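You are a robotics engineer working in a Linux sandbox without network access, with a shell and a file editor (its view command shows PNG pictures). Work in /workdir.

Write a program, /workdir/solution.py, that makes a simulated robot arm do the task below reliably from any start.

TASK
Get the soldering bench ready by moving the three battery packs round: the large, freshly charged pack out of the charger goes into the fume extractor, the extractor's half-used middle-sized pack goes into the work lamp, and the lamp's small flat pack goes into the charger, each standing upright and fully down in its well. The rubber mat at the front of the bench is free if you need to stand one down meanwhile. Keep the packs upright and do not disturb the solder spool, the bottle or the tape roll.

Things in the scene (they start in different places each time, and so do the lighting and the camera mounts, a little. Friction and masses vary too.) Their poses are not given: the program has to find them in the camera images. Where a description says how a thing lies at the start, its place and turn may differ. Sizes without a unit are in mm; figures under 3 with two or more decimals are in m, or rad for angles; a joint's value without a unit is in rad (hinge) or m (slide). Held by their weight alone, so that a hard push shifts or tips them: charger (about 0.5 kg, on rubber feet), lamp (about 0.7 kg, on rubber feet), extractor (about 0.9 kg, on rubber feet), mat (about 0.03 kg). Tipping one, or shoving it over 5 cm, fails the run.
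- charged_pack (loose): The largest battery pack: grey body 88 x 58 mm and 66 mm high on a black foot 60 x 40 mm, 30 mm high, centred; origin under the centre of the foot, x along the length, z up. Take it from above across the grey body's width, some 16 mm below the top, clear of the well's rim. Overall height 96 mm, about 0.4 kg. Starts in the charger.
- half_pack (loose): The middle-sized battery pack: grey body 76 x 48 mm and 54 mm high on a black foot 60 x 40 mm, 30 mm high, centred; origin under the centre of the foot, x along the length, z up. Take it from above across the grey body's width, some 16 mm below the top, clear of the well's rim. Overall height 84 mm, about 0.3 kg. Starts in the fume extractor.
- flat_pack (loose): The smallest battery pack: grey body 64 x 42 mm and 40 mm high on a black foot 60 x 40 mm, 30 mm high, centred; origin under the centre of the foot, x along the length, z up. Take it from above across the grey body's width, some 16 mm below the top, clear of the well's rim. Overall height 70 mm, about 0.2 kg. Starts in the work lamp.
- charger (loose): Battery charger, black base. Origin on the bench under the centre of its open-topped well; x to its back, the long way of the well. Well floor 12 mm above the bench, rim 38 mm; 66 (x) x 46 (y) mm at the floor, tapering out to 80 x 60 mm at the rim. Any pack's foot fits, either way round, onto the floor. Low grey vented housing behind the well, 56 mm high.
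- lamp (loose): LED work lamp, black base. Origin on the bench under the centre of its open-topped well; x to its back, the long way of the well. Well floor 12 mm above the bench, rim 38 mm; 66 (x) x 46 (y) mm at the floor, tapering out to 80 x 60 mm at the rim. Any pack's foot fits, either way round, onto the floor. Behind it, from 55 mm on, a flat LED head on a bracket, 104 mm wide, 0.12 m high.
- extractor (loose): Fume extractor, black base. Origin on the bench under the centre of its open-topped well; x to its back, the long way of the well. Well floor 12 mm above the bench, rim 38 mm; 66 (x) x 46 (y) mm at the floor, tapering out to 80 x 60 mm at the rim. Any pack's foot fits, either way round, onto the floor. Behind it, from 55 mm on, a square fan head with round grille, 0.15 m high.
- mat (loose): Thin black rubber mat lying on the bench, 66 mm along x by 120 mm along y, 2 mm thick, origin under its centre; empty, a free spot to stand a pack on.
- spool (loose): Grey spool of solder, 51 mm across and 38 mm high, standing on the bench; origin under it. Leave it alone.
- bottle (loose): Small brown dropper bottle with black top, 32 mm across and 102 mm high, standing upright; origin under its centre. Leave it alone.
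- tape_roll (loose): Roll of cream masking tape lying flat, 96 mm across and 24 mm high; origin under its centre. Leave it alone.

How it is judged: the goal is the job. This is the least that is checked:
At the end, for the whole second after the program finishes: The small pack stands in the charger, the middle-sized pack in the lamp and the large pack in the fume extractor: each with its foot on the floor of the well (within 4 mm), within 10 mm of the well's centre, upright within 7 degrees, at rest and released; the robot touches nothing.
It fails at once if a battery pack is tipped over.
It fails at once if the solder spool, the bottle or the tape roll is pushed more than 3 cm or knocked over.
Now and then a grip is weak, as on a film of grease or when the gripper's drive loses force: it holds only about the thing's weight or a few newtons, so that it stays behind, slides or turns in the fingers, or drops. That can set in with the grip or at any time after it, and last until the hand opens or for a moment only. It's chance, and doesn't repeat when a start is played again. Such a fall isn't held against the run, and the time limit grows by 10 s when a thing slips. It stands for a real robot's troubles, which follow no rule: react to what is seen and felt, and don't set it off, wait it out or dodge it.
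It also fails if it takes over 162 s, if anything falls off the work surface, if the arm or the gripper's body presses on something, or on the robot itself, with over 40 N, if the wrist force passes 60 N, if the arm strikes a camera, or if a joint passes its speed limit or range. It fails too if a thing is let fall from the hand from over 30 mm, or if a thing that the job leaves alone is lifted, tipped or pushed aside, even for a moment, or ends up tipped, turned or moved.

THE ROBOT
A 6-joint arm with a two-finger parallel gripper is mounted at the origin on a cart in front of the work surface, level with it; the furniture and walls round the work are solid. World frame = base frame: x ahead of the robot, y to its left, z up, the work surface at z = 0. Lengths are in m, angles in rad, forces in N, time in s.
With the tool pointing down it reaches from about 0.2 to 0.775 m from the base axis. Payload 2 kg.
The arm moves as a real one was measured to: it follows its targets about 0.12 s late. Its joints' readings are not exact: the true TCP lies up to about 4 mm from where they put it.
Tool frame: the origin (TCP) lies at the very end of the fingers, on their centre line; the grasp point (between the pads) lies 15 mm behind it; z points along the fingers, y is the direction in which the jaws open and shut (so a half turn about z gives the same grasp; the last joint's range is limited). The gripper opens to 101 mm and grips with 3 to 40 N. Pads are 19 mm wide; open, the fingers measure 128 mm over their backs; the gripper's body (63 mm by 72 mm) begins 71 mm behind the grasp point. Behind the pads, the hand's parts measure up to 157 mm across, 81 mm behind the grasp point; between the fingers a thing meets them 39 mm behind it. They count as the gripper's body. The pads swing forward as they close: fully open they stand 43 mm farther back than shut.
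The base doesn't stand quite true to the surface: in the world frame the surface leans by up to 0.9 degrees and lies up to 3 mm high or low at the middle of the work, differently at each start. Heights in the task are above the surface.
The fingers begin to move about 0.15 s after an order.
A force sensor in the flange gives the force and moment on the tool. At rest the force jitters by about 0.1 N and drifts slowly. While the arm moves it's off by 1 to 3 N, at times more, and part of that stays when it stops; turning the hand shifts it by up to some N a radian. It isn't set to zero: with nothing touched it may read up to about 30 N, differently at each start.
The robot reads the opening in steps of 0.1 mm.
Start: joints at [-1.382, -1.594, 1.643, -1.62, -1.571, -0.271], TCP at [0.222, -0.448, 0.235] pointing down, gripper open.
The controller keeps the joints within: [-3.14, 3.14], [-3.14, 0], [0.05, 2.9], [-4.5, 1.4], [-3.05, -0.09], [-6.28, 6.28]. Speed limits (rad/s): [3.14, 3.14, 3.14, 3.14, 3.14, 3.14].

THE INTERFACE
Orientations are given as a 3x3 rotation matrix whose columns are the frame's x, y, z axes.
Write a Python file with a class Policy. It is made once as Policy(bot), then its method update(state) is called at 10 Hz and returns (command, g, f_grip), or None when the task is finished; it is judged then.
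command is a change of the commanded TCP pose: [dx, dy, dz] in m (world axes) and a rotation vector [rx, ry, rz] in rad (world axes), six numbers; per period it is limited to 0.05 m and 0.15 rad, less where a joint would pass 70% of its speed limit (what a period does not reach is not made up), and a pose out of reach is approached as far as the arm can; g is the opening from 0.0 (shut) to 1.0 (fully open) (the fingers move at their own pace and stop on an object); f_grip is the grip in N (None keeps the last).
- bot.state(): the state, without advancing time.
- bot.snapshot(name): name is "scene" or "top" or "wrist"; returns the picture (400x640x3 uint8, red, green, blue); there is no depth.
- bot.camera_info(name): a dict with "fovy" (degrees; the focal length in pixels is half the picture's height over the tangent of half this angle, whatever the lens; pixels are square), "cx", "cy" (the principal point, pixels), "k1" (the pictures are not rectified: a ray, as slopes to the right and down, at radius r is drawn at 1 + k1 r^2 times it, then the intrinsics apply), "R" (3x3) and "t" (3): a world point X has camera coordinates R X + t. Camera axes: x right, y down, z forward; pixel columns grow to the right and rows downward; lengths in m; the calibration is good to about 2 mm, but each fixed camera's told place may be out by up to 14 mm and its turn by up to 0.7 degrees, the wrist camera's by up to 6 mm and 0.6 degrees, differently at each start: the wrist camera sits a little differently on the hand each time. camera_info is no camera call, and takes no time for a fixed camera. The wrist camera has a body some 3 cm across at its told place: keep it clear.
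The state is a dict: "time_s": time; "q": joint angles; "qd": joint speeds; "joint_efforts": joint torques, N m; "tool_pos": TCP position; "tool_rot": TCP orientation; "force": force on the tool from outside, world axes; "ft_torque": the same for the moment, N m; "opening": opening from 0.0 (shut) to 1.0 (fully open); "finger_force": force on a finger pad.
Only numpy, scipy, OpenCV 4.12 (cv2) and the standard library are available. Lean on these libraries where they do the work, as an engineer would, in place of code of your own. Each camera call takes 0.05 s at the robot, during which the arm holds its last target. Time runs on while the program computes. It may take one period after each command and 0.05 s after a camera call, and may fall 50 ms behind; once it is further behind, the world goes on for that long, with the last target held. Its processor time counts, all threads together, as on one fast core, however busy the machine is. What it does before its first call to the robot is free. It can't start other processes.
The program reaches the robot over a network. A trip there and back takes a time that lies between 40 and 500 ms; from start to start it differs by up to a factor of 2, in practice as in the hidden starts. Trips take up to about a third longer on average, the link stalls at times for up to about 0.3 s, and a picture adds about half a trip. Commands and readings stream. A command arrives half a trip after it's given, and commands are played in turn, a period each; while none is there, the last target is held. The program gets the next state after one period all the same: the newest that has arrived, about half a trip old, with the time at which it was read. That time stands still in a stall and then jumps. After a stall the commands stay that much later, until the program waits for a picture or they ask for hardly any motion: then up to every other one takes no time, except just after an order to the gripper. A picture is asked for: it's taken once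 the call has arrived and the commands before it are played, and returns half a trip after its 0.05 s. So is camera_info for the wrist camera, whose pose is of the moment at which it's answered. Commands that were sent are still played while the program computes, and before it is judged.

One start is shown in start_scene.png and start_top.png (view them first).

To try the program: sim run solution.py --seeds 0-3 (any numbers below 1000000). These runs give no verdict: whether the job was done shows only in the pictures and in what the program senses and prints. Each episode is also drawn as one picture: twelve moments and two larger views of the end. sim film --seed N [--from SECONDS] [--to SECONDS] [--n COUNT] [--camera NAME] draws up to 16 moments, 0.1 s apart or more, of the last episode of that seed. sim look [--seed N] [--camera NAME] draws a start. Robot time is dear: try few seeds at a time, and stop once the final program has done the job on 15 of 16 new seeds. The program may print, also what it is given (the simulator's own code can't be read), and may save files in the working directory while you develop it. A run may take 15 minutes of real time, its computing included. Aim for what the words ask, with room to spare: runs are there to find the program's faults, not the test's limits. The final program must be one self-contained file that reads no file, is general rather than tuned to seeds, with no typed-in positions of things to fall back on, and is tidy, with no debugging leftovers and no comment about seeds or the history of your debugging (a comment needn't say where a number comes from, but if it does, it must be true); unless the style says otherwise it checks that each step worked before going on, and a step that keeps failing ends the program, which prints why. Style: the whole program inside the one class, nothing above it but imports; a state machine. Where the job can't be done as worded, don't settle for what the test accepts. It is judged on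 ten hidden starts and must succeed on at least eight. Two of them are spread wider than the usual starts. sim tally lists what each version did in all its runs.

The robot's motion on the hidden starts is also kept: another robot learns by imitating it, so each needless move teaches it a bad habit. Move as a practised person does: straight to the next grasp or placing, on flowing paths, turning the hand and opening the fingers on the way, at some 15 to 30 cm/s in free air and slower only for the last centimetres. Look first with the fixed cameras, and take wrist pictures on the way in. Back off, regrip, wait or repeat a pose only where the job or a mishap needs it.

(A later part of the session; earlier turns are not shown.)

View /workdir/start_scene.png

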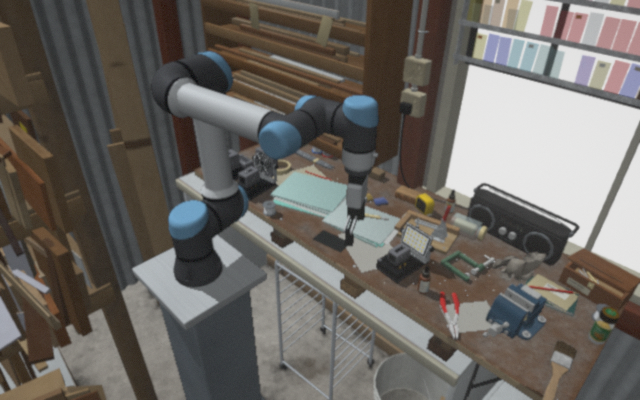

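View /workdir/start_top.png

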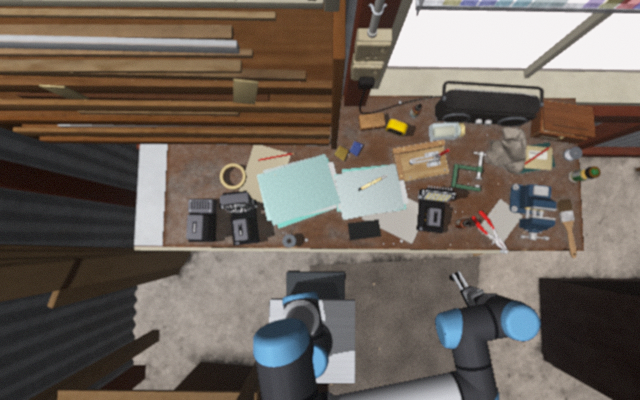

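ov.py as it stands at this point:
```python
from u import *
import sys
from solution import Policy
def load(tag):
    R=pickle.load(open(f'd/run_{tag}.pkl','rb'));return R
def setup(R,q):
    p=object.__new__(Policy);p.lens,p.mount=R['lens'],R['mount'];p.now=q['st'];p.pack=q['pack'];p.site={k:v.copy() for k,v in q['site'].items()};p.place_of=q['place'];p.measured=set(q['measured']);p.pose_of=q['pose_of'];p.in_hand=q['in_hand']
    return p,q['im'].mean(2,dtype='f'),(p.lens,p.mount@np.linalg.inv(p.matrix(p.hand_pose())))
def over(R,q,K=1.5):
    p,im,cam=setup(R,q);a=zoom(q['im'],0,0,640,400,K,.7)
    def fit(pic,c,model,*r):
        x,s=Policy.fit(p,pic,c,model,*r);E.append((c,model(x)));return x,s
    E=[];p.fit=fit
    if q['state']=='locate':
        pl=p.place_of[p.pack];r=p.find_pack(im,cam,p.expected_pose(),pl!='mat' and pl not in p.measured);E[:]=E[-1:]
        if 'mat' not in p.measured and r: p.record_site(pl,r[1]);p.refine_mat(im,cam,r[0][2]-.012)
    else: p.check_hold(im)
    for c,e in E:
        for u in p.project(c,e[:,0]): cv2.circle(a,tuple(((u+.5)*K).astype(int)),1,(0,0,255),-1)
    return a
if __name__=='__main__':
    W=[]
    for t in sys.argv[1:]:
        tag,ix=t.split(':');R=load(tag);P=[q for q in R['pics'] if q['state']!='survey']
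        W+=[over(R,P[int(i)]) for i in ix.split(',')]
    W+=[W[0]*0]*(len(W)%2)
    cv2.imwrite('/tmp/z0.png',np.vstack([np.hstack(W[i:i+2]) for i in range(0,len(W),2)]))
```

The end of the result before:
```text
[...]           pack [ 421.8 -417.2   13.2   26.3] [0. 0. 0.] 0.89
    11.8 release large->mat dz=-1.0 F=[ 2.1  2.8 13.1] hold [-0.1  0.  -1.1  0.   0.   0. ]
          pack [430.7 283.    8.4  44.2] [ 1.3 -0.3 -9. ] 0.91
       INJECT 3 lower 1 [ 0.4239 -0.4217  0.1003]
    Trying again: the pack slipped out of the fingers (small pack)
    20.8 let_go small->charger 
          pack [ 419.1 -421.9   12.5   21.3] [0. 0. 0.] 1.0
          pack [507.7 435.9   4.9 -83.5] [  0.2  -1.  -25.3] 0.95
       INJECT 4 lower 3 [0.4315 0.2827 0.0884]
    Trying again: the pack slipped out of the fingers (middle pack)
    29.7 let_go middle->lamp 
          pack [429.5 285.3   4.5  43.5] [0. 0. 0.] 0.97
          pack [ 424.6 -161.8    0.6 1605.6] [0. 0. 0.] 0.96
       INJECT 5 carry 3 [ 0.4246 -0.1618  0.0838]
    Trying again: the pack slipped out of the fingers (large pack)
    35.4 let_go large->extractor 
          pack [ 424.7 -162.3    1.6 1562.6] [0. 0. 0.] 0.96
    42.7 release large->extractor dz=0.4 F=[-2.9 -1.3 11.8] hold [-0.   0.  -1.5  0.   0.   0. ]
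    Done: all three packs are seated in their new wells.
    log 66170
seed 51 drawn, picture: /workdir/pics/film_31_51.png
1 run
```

```bash
cd /workdir; python3 -c "
from ov import *
R=load('66170');W=[]
for q in R['pics']:
  if q['state']=='search':
    p,im,cam=setup(R,q);pose=p.find_strayed_pack(im,cam);print(p.pack,pose*1e3,p.fit_tilted(im,cam,pose));W.append(zoom(q['im'],230,50,200,230,2.4,.6))
    if len(W)<4: print('  with well',[(x*1e3).round(1) for x in p.find_pack(im,cam,pose,True)])
cv2.imwrite('/tmp/z1.png',np.hstack(W))"; cat solution.py
```

View /tmp/z1.png

```text
large [ 421.7572 -417.0444   13.6213   25.9119    0.        0.    ] (array([ 0.4222, -0.4177,  0.0137,  0.0232, -0.0049, -0.0068]), np.float64(0.9142857142857143))
  with well [array([ 421.5, -417.1,   14.3,   24.8,    0. ,    0. ]), array([ 423.1, -421.6,   14.3,   24. ,    0. ,    0. ]), np.float64(962.3)]
small [ 418.9348 -421.7351   12.8807   21.0321    0.        0.    ] (array([ 0.4202, -0.4221,  0.013 ,  0.0179, -0.0182, -0.0064]), np.float64(1.0))
  with well [array([ 418.8, -421.8,   13.4,   21.1,    0. ,    0. ]), array([ 421.3, -421.4,   13.4,   23.6,    0. ,    0. ]), np.float64(1000.0)]
middle [429.2664 285.2664   5.0441  43.6896   0.       0.    ] (array([ 0.4296,  0.2851,  0.0051,  0.0426, -0.0041, -0.0022]), np.float64(0.9571428571428572))
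  with well [array([428.6, 285.2,   7.2,  42.8,   0. ,   0. ]), array([431.1, 282.8,   7.2,  39.6,   0. ,   0. ]), np.float64(858.5)]
large [ 424.6152 -162.2494    1.9758 1562.8123    0.        0.    ] (array([ 0.4231, -0.1623,  0.0019,  1.5692,  0.0009,  0.0171]), np.float64(0.9571428571428572))
import itertools

import cv2
import numpy as np
from scipy.ndimage import maximum_filter1d
from scipy.optimize import least_squares, linear_sum_assignment
from scipy.spatial.transform import Rotation


class Policy:
    """Moves three battery packs round their wells, standing one on the mat meanwhile.

    The top camera finds the devices and the mat roughly; the wrist camera, calibrated on the
    gripper's own outline, measures each pack and well on the way in; the force sensor ends
    each placing.

    A pose is (x, y, z, yaw, pitch, roll) in m and rad; shapes are given in mm. The hand's
    pose is that of an upright frame at the TCP whose x axis points away from the wrist
    camera, so a hand with a device's yaw looks at that device from its front.
    """

    # Length, width and overall height of each pack, and the lit LEDs of its gauge.
    SIZE = {"large": (88, 58, 96), "middle": (76, 48, 84), "small": (64, 42, 70)}
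    LIT = {"large": 4, "middle": 2, "small": 0}
    FIRST_PACK = {"charger": "large", "extractor": "middle", "lamp": "small"}
    GOAL = {"large": "extractor", "middle": "lamp", "small": "charger"}
    HEAD_TOP = {"lamp": 0.12, "extractor": 0.15}
    FOOT = 30
    FLOOR = 0.012
    MAT_TOP = 0.002

    # Edges of one half of the open gripper in the hand frame, fitted to wrist pictures.
    HAND_OUTLINE = (
        ((-10.40, -61.03, 47.18), (-9.96, -55.43, 46.37)),
        ((-6.09, -50.36, 45.48), (6.52, -50.29, 45.70)),
        ((8.97, -50.25, 49.04), (8.25, -49.95, 64.23)),
        ((-9.89, -62.44, 70.54), (-9.09, -62.96, 49.34)),
        ((-6.20, -39.33, 81.85), (-6.44, -7.57, 88.97)),
        ((-11.30, -31.99, 98.32), (-11.30, -64.17, 91.83)),
        ((-14.87, -28.99, 109.87), (-14.89, -26.97, 104.39)),
    )
    TOOL_TO_HAND = np.diag([-1.0, 1.0, -1.0])
    STROKE = 101.0
    JAW_GAP = 18.0          # total play between the pads and a pack on the way in and out, mm
    GRASP_DEPTH = 18.0      # of the pads' centre below a pack's top, mm
    FIRM, HARD = 22.0, 40.0     # grip for carrying, and for when it weakens, N
    LIGHT = 7.0             # grip that yields as the pack comes down, N

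    PERIOD = 0.1
    FAST, NEAR, CREEP = 0.28, 0.10, 0.02
    ACCELERATION = 0.7
    METRIC = np.array([1, 1, 1, 0.22, 0.22, 0.22])      # path length per m and per rad
    LOOK_HEIGHT = 0.165     # TCP height for a wrist picture; the fingers clear every device
    CARRY_HEIGHT = 0.135    # a carried foot clears the bottle and the seated packs
    BUMP = 10.0             # force that stops a move, N
    TOUCH = 4.0             # force that shows a pack has come down, N
    TRIES = 4

    # ------------------------------------------------------------------ state machine

    def __init__(self, bot):
        self.bot = bot
        self.now = bot.state()
        self.target = self.hand_pose()
        self.path = []
        self.opening, self.squeeze = 1.0, self.FIRM
        self.site = {}                  # where a pack's foot stands, per device and for the mat
        self.measured = set()           # sites seen by the wrist camera
        self.place_of = {pack: site for site, pack in self.FIRST_PACK.items()}
        self.pose_of = {}               # last known pose of each pack that has been looked at
        self.mat_options = []           # places that look like the mat from above, best first
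        self.strayed = False            # whether the pack left the fingers by itself
        self.pack = self.destination = self.in_hand = self.goal = None
        self.lens = self.mount = self.rest_force = None
        self.setbacks = {}
        self.state, self.ticks = self.survey, 0

    def update(self, state):
        """Runs states until one stays for this period. A state returns its successor or None."""
        self.now = state
        while (successor := self.state()) is not None:
            if successor == self.finished:
                return None
            self.state, self.ticks = successor, 0
        self.ticks += 1
        previous = self.target
        if self.path:
            self.target = self.path.pop(0)
        turn = self.rotation(self.target) * self.rotation(previous).inv()
        return np.r_[self.target[:3] - previous[:3], turn.as_rotvec()], self.opening, self.squeeze

    def finished(self):
        """The final state."""

    def give_up(self, reason):
        print("Giving up:", reason)
        return self.finished

    def retry(self, reason, successor):
        """Counts a failed step, and goes on with the successor unless it keeps failing."""
        key = self.pack, reason
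        self.setbacks[key] = self.setbacks.get(key, 0) + 1
        message = f"{reason} ({self.pack} pack)" if self.pack else reason
        if self.setbacks[key] >= self.TRIES:
            return self.give_up(f"{message}, {self.TRIES} times")
        print("Trying again:", message)
        return successor

    def survey(self):
        """Finds the devices and the mat from above, and calibrates the wrist camera."""
        self.site, self.mat_options = self.find_sites(self.bot.snapshot("top"), self.bot.camera_info("top"))
        if not self.mat_options:
            return self.retry("the devices and the mat are not all seen", self.survey)
        self.site["mat"] = self.mat_options[0]
        if not self.calibrate_wrist_camera():
            return self.retry("the wrist camera does not see the gripper", self.survey)
        return self.choose

    def choose(self):
        """Takes the pack whose new well is free, or else the one nearest the mat, to stand it there."""
        waiting = [pack for pack in self.GOAL if self.place_of[pack] != self.GOAL[pack]]
        if not waiting:
            self.plan((self.raised(self.target, 0.07), self.FAST))
            return self.withdraw
        ready = [pack for pack in waiting if self.GOAL[pack] not in self.place_of.values()]
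        self.pack = min(ready or waiting, key=lambda pack: self.apart(self.site[self.place_of[pack]], self.site["mat"]))
        self.destination = self.GOAL[self.pack] if ready else "mat"
        self.strayed = False
        return self.set_out

    def set_out(self):
        """Plans the move to the viewpoint above the pack, out from between the devices first."""
        view = self.at_height(self.upright(self.expected_pose()), self.LOOK_HEIGHT)
        distance = self.apart(view, self.target)
        crest = self.LOOK_HEIGHT + min(0.04, 0.15 * distance)
        legs = [(view, self.FAST)]
        if self.target[2] < self.LOOK_HEIGHT and distance > 0.01:
            over = self.at_height(view + 0.15 * (self.target - view), crest)
            legs = [(self.at_height(self.target, crest), self.FAST, 0.07), (over, self.FAST, 0.1)] + legs
        self.plan(*legs, settle=True)
        return self.approach

    def approach(self):
        """Travels to the viewpoint, setting the fingers on the way."""
        if self.now["tool_pos"][2] > self.LOOK_HEIGHT - 0.02:
            self.opening = self.clear_opening()
        if self.path:
            return None
        return self.search if self.strayed else self.locate

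    def locate(self):
        """Measures the pack, and its well and the mat if they are new."""
        picture, camera = self.wrist_view()
        place = self.place_of[self.pack]
        new_well = place != "mat" and place not in self.measured
        pose, well, support = self.find_pack(picture, camera, self.expected_pose(), new_well)
        seen = self.read_gauge(picture, camera, pose)
        if new_well and support > 0.3 and seen not in (None, self.pack) and self.place_of[seen] not in self.measured:
            other = self.place_of[seen]
            self.site[place], self.site[other] = self.site[other], self.site[place]
            return self.retry("the gauge shows another pack than expected", self.choose)
        if support < 0.55 or not (new_well or seen == self.pack):
            self.strayed = not new_well
            return self.retry("the pack is not where it should be", self.set_out)
        if new_well:
            self.record_well(place, well)
        if self.destination == "mat" and "mat" not in self.measured:
            self.find_mat(picture, camera, pose)
        self.pose_of[self.pack] = pose
        return self.aim

    def search(self):
        """Looks for a pack that left the fingers: it may be seated already, or stand anywhere."""
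        pose = self.find_strayed_pack(*self.wrist_view())
        if pose is None:
            return self.retry("the pack is not found standing", self.search)
        self.pose_of[self.pack] = pose
        offset = pose - self.spot()
        margin = 0.015 if self.destination == "mat" else 0.006
        if np.hypot(*offset[:2]) < margin and abs(offset[2]) < 0.004 and not offset[4:].any():
            self.place_of[self.pack] = self.destination
            return self.choose
        if self.apart(pose, self.target) > 0.04:
            return self.retry("the pack needs a closer look", self.set_out)
        return self.aim

    def aim(self):
        """Plans the way down to the grasp."""
        _, width, height = self.SIZE[self.pack]
        self.in_hand = np.eye(4)
        self.in_hand[2, 3] = (self.GRASP_DEPTH + 15 + self.pad_setback(width) - height) / 1000
        grasp = self.hand_pose_for(self.pose_of[self.pack])
        above = grasp + np.r_[self.rotation(grasp).apply((0, 0, 0.047)), 0, 0, 0]
        self.rest_force = self.now["force"]
        self.opening = self.clear_opening()
        self.plan((above, self.FAST, 0.012), (grasp, self.NEAR))
        return self.reach

    def reach(self):
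        """Goes down round the pack, unless the fingers run into something."""
        if np.linalg.norm(self.force()) > self.BUMP:
            self.target_is_blocked()
            self.strayed = True
            return self.retry("the fingers hit something on the way down", self.let_go)
        return self.grip if len(self.path) <= 1 else None

    def grip(self):
        """Closes the fingers, and lifts once they press on something as wide as the pack."""
        # Ordered only a little past the pack's width, they cannot shut over a pack that slides out.
        self.opening, self.squeeze = (self.SIZE[self.pack][1] - 7) / self.STROKE, self.FIRM
        if self.holding() and self.now["finger_force"] > 0.6 * self.FIRM:
            self.plan_carry()
            return self.carry
        if self.ticks > 14:
            self.strayed = True
            return self.retry("the grip does not hold", self.let_go)
        return None

    def carry(self):
        """Carries the pack to above its destination, gripping harder if the grip weakens."""
        if not self.holding():
            return self.lost
        if self.now["finger_force"] < 0.6 * self.FIRM:
            self.squeeze = self.HARD
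        return None if self.path else self.inspect

    def inspect(self):
        """Checks how the pack sits in the fingers, and plans the way down."""
        picture, camera = self.wrist_view()
        if not self.holding():
            return self.lost
        self.measure_hold(picture)
        if self.destination not in self.measured:
            self.remeasure_destination(picture, camera)
        self.goal = self.hand_pose_for(self.spot())
        self.rest_force = self.now["force"]
        self.plan((self.raised(self.goal, 0.035), self.FAST, 0.01),
                  (self.raised(self.goal, 0.003), self.NEAR), end_speed=self.CREEP)
        return self.lower

    def lower(self):
        """Lowers the pack to just above the floor, easing the grip for the last centimetres."""
        if not self.holding():
            return self.lost
        if len(self.path) <= 3:
            self.squeeze = self.LIGHT
        if self.force()[2] > self.BUMP:
            self.target_is_blocked()
            return self.confirm
        return None if self.path else self.seat

    def seat(self):
        """Creeps down until the foot is felt to meet the floor."""
        if not self.holding():
            return self.lost
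        if self.force()[2] > self.TOUCH:
            self.target_is_blocked()
            return self.release if self.at_floor() else self.confirm
        if self.now["tool_pos"][2] < self.goal[2] - 0.012:
            return self.confirm
        lead_limit = min(self.target[2], self.now["tool_pos"][2] - 0.007)
        self.path = [self.at_height(self.target, max(self.target[2] - self.CREEP * self.PERIOD, lead_limit))]
        return None

    def confirm(self):
        """After an unexpected feel, looks whether the pack is down; if not, lifts it for another try."""
        if self.ticks < 3:
            return None
        picture, _ = self.wrist_view()
        if not self.holding():
            return self.lost
        self.measure_hold(picture)
        self.goal = self.hand_pose_for(self.spot())
        if self.at_floor():
            return self.release
        self.measured.discard(self.destination)
        self.squeeze = self.FIRM
        return self.retry("the pack does not come down on the floor", self.back_off)

    def back_off(self):
        if self.ticks == 2:
            self.plan((self.at_height(self.target, self.goal[2] + 0.06), self.NEAR))
            return self.carry
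        return None

    def release(self):
        """Opens the fingers from the seated pack."""
        self.opening = self.clear_opening()
        if self.now["opening"] * self.STROKE > self.SIZE[self.pack][1] + 3:
            self.pose_of[self.pack] = self.spot()
            self.place_of[self.pack] = self.destination
            return self.choose
        return self.give_up("the fingers do not open") if self.ticks > 30 else None

    def lost(self):
        """Notes where the pack left the fingers."""
        here = self.hand_pose()
        for known in (self.spot(), self.pose_of[self.pack], self.at_height(here, 0.0)):
            if self.apart(known, here) < 0.03:
                self.pose_of[self.pack] = known.copy()
< truncated lines 308-631 >
...* np.cross(end - start, start - 1000 * eye)
                edges.append(self.edge(start, end, 8, bright / np.linalg.norm(bright)))
        return np.vstack(edges)

    def pack_edges(self, eye):
        """The gauge, the end label and the rounded long sides as seen from a point in the pack's frame."""
        length, width, top = self.SIZE[self.pack]
        eye, rounding = 1000 * eye, 6.0
        edges = []
        for side in (1, -1):
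            edges.append(self.edge((-17, side * 6.4, top), (17, side * 6.4, top), 12, (0, side, 0)))
            edges.append(self.edge((side * 19.9, -5, top), (side * 19.9, 5, top), 15, (side, 0, 0))[[0, 1, 2, -3, -2, -1]])
            if side * eye[1] < width / 2 + 10:
                axis = np.array([0, side * (width / 2 - rounding), top - rounding])
                sight = (axis - eye)[1:] / np.linalg.norm((axis - eye)[1:])
                _, y, z = axis + side * rounding * np.array([0, -sight[1], sight[0]])
                edges.append(self.edge((7 - length / 2, y, z), (length / 2 - 16, y, z), 12))
            if side * eye[0] > length / 2 + 25:
                x, y = side * length / 2, 0.312 * width
                edges += [self.edge((x, flank * y, 0.8 * top), (x, flank * y, self.FOOT + 12), 5, (0, flank, 0))
                          for flank in (1, -1)]
        return np.vstack(edges)

    def base_edges(self, eye):
        """The sides and front of a device's base as seen from a point in its well's frame."""
        return np.vstack([self.edge((-45, side * 44.9, 26), (25, side * 44.9, 26), 12, (0, side, 0))
                          for side in (1, -1) if side * eye[1] < 0.055]
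                         + [self.edge((-54.3, -38, -10), (-54.3, 38, -10), 12, (-1, 0, 0))])

    def mat_edges(self):
        return np.vstack([edge for side in (1, -1) for edge in (
            self.edge((side * 33, -55, 0), (side * 33, 55, 0), 16, (side, 0, 0)),
            self.edge((-28, side * 60, 0), (28, side * 60, 0), 10, (0, side, 0)))])

    def placed(self, pose, edges):
        return self.moved(self.matrix(pose), edges)

    def seen_from(self, camera, pose):
        """The camera's place in the frame of a pose."""
        return self.moved(np.linalg.inv(self.matrix(pose)), self.eye(camera))

    def in_view(self, camera, pose, edges, pack_pose):
        """Those edges of a thing at the pose that are in the picture and not behind the pack."""
        points = self.placed(pose, edges[:, 0])
        eye = self.seen_from(camera, pack_pose)
        sight = self.moved(np.linalg.inv(self.matrix(pack_pose)), points) - eye
        length, width, top = self.SIZE[self.pack]
        high = np.array([length / 2 + 2, width / 2 + 2, top]) / 1000
        crossings = (np.array([high * (-1, -1, 0), high])[:, None] - eye) / sight
        hidden = crossings.min(axis=0).max(axis=1) < crossings.max(axis=0).min(axis=1)
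        inside = (abs(self.project(camera, points) - (320, 200)) < (312, 192)).all(axis=1)
        return edges[inside & ~hidden]

    # ------------------------------------------------------------------ fitting edges to pictures

    def drawn(self, camera, edges):
        """The pixels of edge samples, their unit normals towards the bright side, and where that is unknown."""
        pixels, along, bright = self.project(camera, edges).transpose(1, 0, 2)
        normals = (along - pixels)[:, ::-1] * (1, -1)
        side = ((bright - pixels) * normals).sum(axis=1)
        normals[side < 0] *= -1
        return pixels, normals / (np.linalg.norm(normals, axis=1, keepdims=True) + 1e-9), abs(side) < 1e-6

    @staticmethod
    def gradients(picture):
        smooth = cv2.GaussianBlur(np.log(picture + 20), (0, 0), 1.5)
        return [cv2.Sobel(smooth, -1, dx, 1 - dx) for dx in (1, 0)]

    def best_shift(self, gradients, camera, edges, reach):
        """The score and pixel shift at which the edges lie best on the picture's gradients."""
        scores = np.zeros((2 * reach + 1,) * 2, np.float32)
        for pixel, normal, either_way in zip(*self.drawn(camera, edges)):
            across, down = (cv2.getRectSubPix(gradient, scores.shape, np.rint(pixel).tolist()) for gradient in gradients)
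            rise = np.clip(cv2.addWeighted(across, normal[0], down, normal[1], 0), -0.6, 0.6)
            scores += 0.6 * abs(rise) if either_way else rise
        _, score, _, best = cv2.minMaxLoc(scores)
        return score / len(edges), np.array(best) - reach

    @staticmethod
    def edge_offsets(picture, pixels, normals, either_way, reach):
        """How far along each normal the first marked rise in brightness lies, and whether there is one.

        The first, since a dark thing's shadow makes a second rise just outside its edge.
        """
        steps = np.arange(-reach - 1, reach + 1.01, 0.25)
        line = pixels[:, None] + normals[:, None] * steps[:, None]
        profile = sum(cv2.remap(picture, (line + side * normals[:, None, ::-1] * (1, -1)).astype(np.float32),
                                None, cv2.INTER_LINEAR, borderMode=cv2.BORDER_REPLICATE) for side in (-1, 0, 1)) / 3
        rise, steps = profile[:, 8:] - profile[:, :-8], steps[4:-4]
        flipped = either_way & (-rise.min(axis=1) > rise.max(axis=1))
        rise[flipped] = -rise[flipped, ::-1]
        peaks = (rise == maximum_filter1d(rise, 11, axis=1)) & (rise > np.maximum(0.45 * rise.max(axis=1)[:, None], 5))
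        first = peaks.argmax(axis=1)[:, None]
        weights = np.clip(rise - 0.6 * np.take_along_axis(rise, first, 1), 0, None) * (abs(steps - steps[first]) < 1.6)
        offsets = (weights * steps).sum(axis=1) / (weights.sum(axis=1) + 1e-9)
        return np.where(flipped, -offsets, offsets), peaks.any(axis=1)

    def fit(self, picture, camera, model, start, spread):
        """Fits the parameters of model(parameters) -> edges, held to the start within their spread.

        Returns them with the share of the edge samples that the picture bears out.
        """
        spread, change = np.array(spread), np.zeros(len(spread))
        for reach in (5, 3, 2):
            pixels, normals, either_way = self.drawn(camera, model(start + change * spread))
            offsets, seen = self.edge_offsets(picture, pixels, normals, either_way, reach)
            slopes = np.column_stack([
                ((self.project(camera, model(start + (change + nudge) * spread)[:, 0]) - pixels) * normals).sum(axis=1)
                for nudge in 0.01 * np.eye(len(spread))]) / 0.01
            design = np.vstack([slopes[seen], 0.5 * np.eye(len(spread))])
            wanted = np.r_[offsets[seen], -0.5 * change]
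            step = least_squares(lambda x: design @ x - wanted, 0 * change, jac=lambda x: design.copy(),
                                 loss="cauchy", f_scale=reach / 4, ftol=1e-4).x
            change = change + step
        return start + change * spread, np.mean(seen & (abs(offsets - slopes @ step) < 0.8))

    # ------------------------------------------------------------------ wrist camera measurements

    def calibrate_wrist_camera(self):
        """Corrects the told mount so that the open gripper's outline lies where it is seen."""
        picture = self.bot.snapshot("wrist").mean(axis=2, dtype=np.float32)
        self.lens, told = self.camera(self.bot.camera_info("wrist"))
        told = told @ self.matrix(self.hand_pose())
        camera = self.lens, np.eye(4)
        edges = self.moved(told, self.hand_edges(np.linalg.inv(told)[:3, 3]))
        gradients = self.gradients(picture)
        _, shift, depth = max(((*self.best_shift(gradients, camera, edges + (0, 0, depth), 25), depth)
                               for depth in (-0.004, 0.0, 0.004)), key=lambda match: match[0])
        start = np.r_[shift * edges[:, 0, 2].mean() / self.lens[0], depth, 0, 0, 0]
        error, support = self.fit(picture, camera, lambda pose: self.placed(pose, edges), start, [0.004] * 6)
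        self.mount = self.matrix(error) @ told
        return support > 0.6

    def align(self, gradients, camera, shape, poses, reach, height):
        """The best of some poses for shape(pose) -> edges, slid to where the picture shows those edges."""
        _, shift, pose = max(((*self.best_shift(gradients, camera, self.placed(pose, shape(pose)), reach), pose)
                              for pose in poses), key=lambda match: match[0])
        return self.shifted(camera, pose, height, shift)

    @staticmethod
    def turned(pose, turns):
        return [pose + [0, 0, 0, turn, 0, 0] for turn in turns]

    def find_pack(self, picture, camera, guess, with_well):
        """The upright pack's pose near a guess, that of the well it stands in, and their support."""
        def parts(pose):
            eye = self.seen_from(camera, pose)
            base = self.in_view(camera, pose, self.base_edges(eye), pose)
            return self.pack_edges(eye), base if with_well else base[:0]

        def poses(values):
            return self.upright(values), self.upright(values) + np.r_[values[4:6], 0, values[6], 0, 0]

        gradients, top = self.gradients(picture), self.SIZE[self.pack][2] / 1000
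        sweeps = [(70, (-0.08, 0.08))] if with_well else []
        for reach, turns in sweeps + [(12 if with_well else 35, np.linspace(-0.15, 0.15, 7))]:
            guess = self.align(gradients, camera, lambda pose: np.vstack(parts(pose)),
                               self.turned(guess, turns), reach, top)
        values = guess
        for _ in range(2):
            edges = parts(self.upright(values))
            values, support = self.fit(picture, camera, lambda v: np.vstack(list(map(self.placed, poses(v), edges))),
                                       np.r_[values[:4], 0, 0, 0], (0.01, 0.01, 0.01, 0.1, 0.001, 0.001, 0.015))
        values[4] = np.clip(values[4], -0.0025, 0.0025)     # the foot's play along the well
        return *poses(values), support

    def read_gauge(self, picture, camera, pose):
        """Which pack the lit LEDs show this to be, or None."""
        spots = np.array([[(x, y, self.SIZE[self.pack][2]) for y in (0, -11, 11)] for x in (-13.6, -6, 1.6, 9.2)])
        pixels = self.project(camera, self.placed(pose, spots / 1000)).astype(np.float32)
        shades = cv2.remap(cv2.blur(picture, (3, 3)), pixels, None, cv2.INTER_LINEAR)
        lit = np.count_nonzero(shades[:, 0] > shades[:, 1:].min(axis=1))
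        return next((pack for pack, count in self.LIT.items() if count == lit), None)

    def fit_tilted(self, picture, camera, guess):
        """The pack's pose near a guess with its tilt left free, and its support."""
        for _ in range(2):
            edges = self.pack_edges(self.seen_from(camera, guess))
            top = self.matrix(np.r_[0, 0, self.SIZE[self.pack][2] / 1000, 0, 0, 0])
            from_top = self.moved(np.linalg.inv(top), edges)
            top_pose, support = self.fit(picture, camera, lambda pose: self.placed(pose, from_top),
                                         self.pose(self.matrix(guess) @ top), (0.01, 0.01, 0.01, 0.1, 0.1, 0.1))
            guess = self.pose(self.matrix(top_pose) @ np.linalg.inv(top))
        return guess, support

    def find_strayed_pack(self, picture, camera):
        """The pose of the pack standing anywhere below the hand, perhaps leaning, or None."""
        guess = self.upright(self.expected_pose())
        gradients, top = self.gradients(picture), self.SIZE[self.pack][2] / 1000
        for turns in ((0.0,), np.linspace(-1.05, 1.05, 15)):
            rough = self.align(gradients, camera, lambda pose: self.pack_edges(self.seen_from(camera, pose)),
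                               self.turned(guess, turns), 40 if len(turns) == 1 else 150, top)
            pose, _, support = self.find_pack(picture, camera, rough, False)
            leaning, better = self.fit_tilted(picture, camera, pose)
            if np.hypot(*leaning[4:]) > 0.09 and better > support:
                pose, support = leaning, better
            if support > 0.6 and self.read_gauge(picture, camera, pose) == self.pack:
                return pose
        return None

    def fit_site(self, picture, camera, guess, edges, pack_pose, reach):
        """The pose of the mat or a well near a guess, or None if the picture doesn't bear it out."""
        edges = self.in_view(camera, guess, edges, pack_pose)
        if len(edges) < 18:
            return None
        rough = self.align(self.gradients(picture), camera, lambda _: edges, self.turned(guess, (-0.06, 0, 0.06)), reach, 0)
        values, support = self.fit(picture, camera, lambda v: self.placed(self.upright(v), edges),
                                   rough[:4], (0.005, 0.005, 0.001, 0.05))
        return self.upright(values) if support > 0.6 else None

    def find_mat(self, picture, camera, pack_pose):
        """Settles on the first place for the mat that the picture bears out or cannot show."""
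        for option in self.mat_options:
            if self.apart(option, pack_pose) > 0.36:
                return
            pose = self.fit_site(picture, camera, option, self.mat_edges(), pack_pose, 15)
            if pose is not None:
                self.site["mat"] = pose
                self.measured.add("mat")
                return

    def remeasure_destination(self, picture, camera):
        """Measures what the held pack leaves in view of its destination."""
        guess = self.site[self.destination]
        edges = self.mat_edges() if self.destination == "mat" else self.base_edges(self.seen_from(camera, guess))
        held = self.pose(self.matrix(self.hand_pose()) @ self.in_hand)
        pose = self.fit_site(picture, camera, guess, edges, held, 20)
        if pose is not None:
            self.site[self.destination] = pose
        self.measured.add(self.destination)

    def measure_hold(self, picture):
        """Updates the pack's pose in the hand, in which it may have slid or turned."""
        camera, nominal = (self.lens, self.mount), self.pose(self.in_hand)
        edges = self.pack_edges(self.seen_from(camera, nominal))
        pose, support = self.fit_tilted(picture, camera, nominal)
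        if support < 0.7 or self.read_gauge(picture, camera, pose) != self.pack:
            gradients, top = self.gradients(picture), self.SIZE[self.pack][2] / 1000
            slides = [self.pose(self.matrix(np.r_[0, 0, 0.02, 0, pitch, 0])
                                @ self.matrix(self.raised(nominal, slide - 0.02)))
                      for slide in np.arange(-0.03, 0.016, 0.005) for pitch in (-0.3, -0.15, 0, 0.15, 0.3)]
            pose, support = self.fit_tilted(picture, camera, self.align(gradients, camera, lambda _: edges, slides, 25, top))
        if support < 0.55:
            return
        if np.hypot(*pose[4:]) < 0.04:
            (x, z), _ = self.fit(picture, camera, lambda v: edges + (v[0], 0, v[1]), pose[[0, 2]], (0.01, 0.01))
            pose = np.array([x, 0, z, 0, 0, 0])
        self.in_hand = self.matrix(pose)
```

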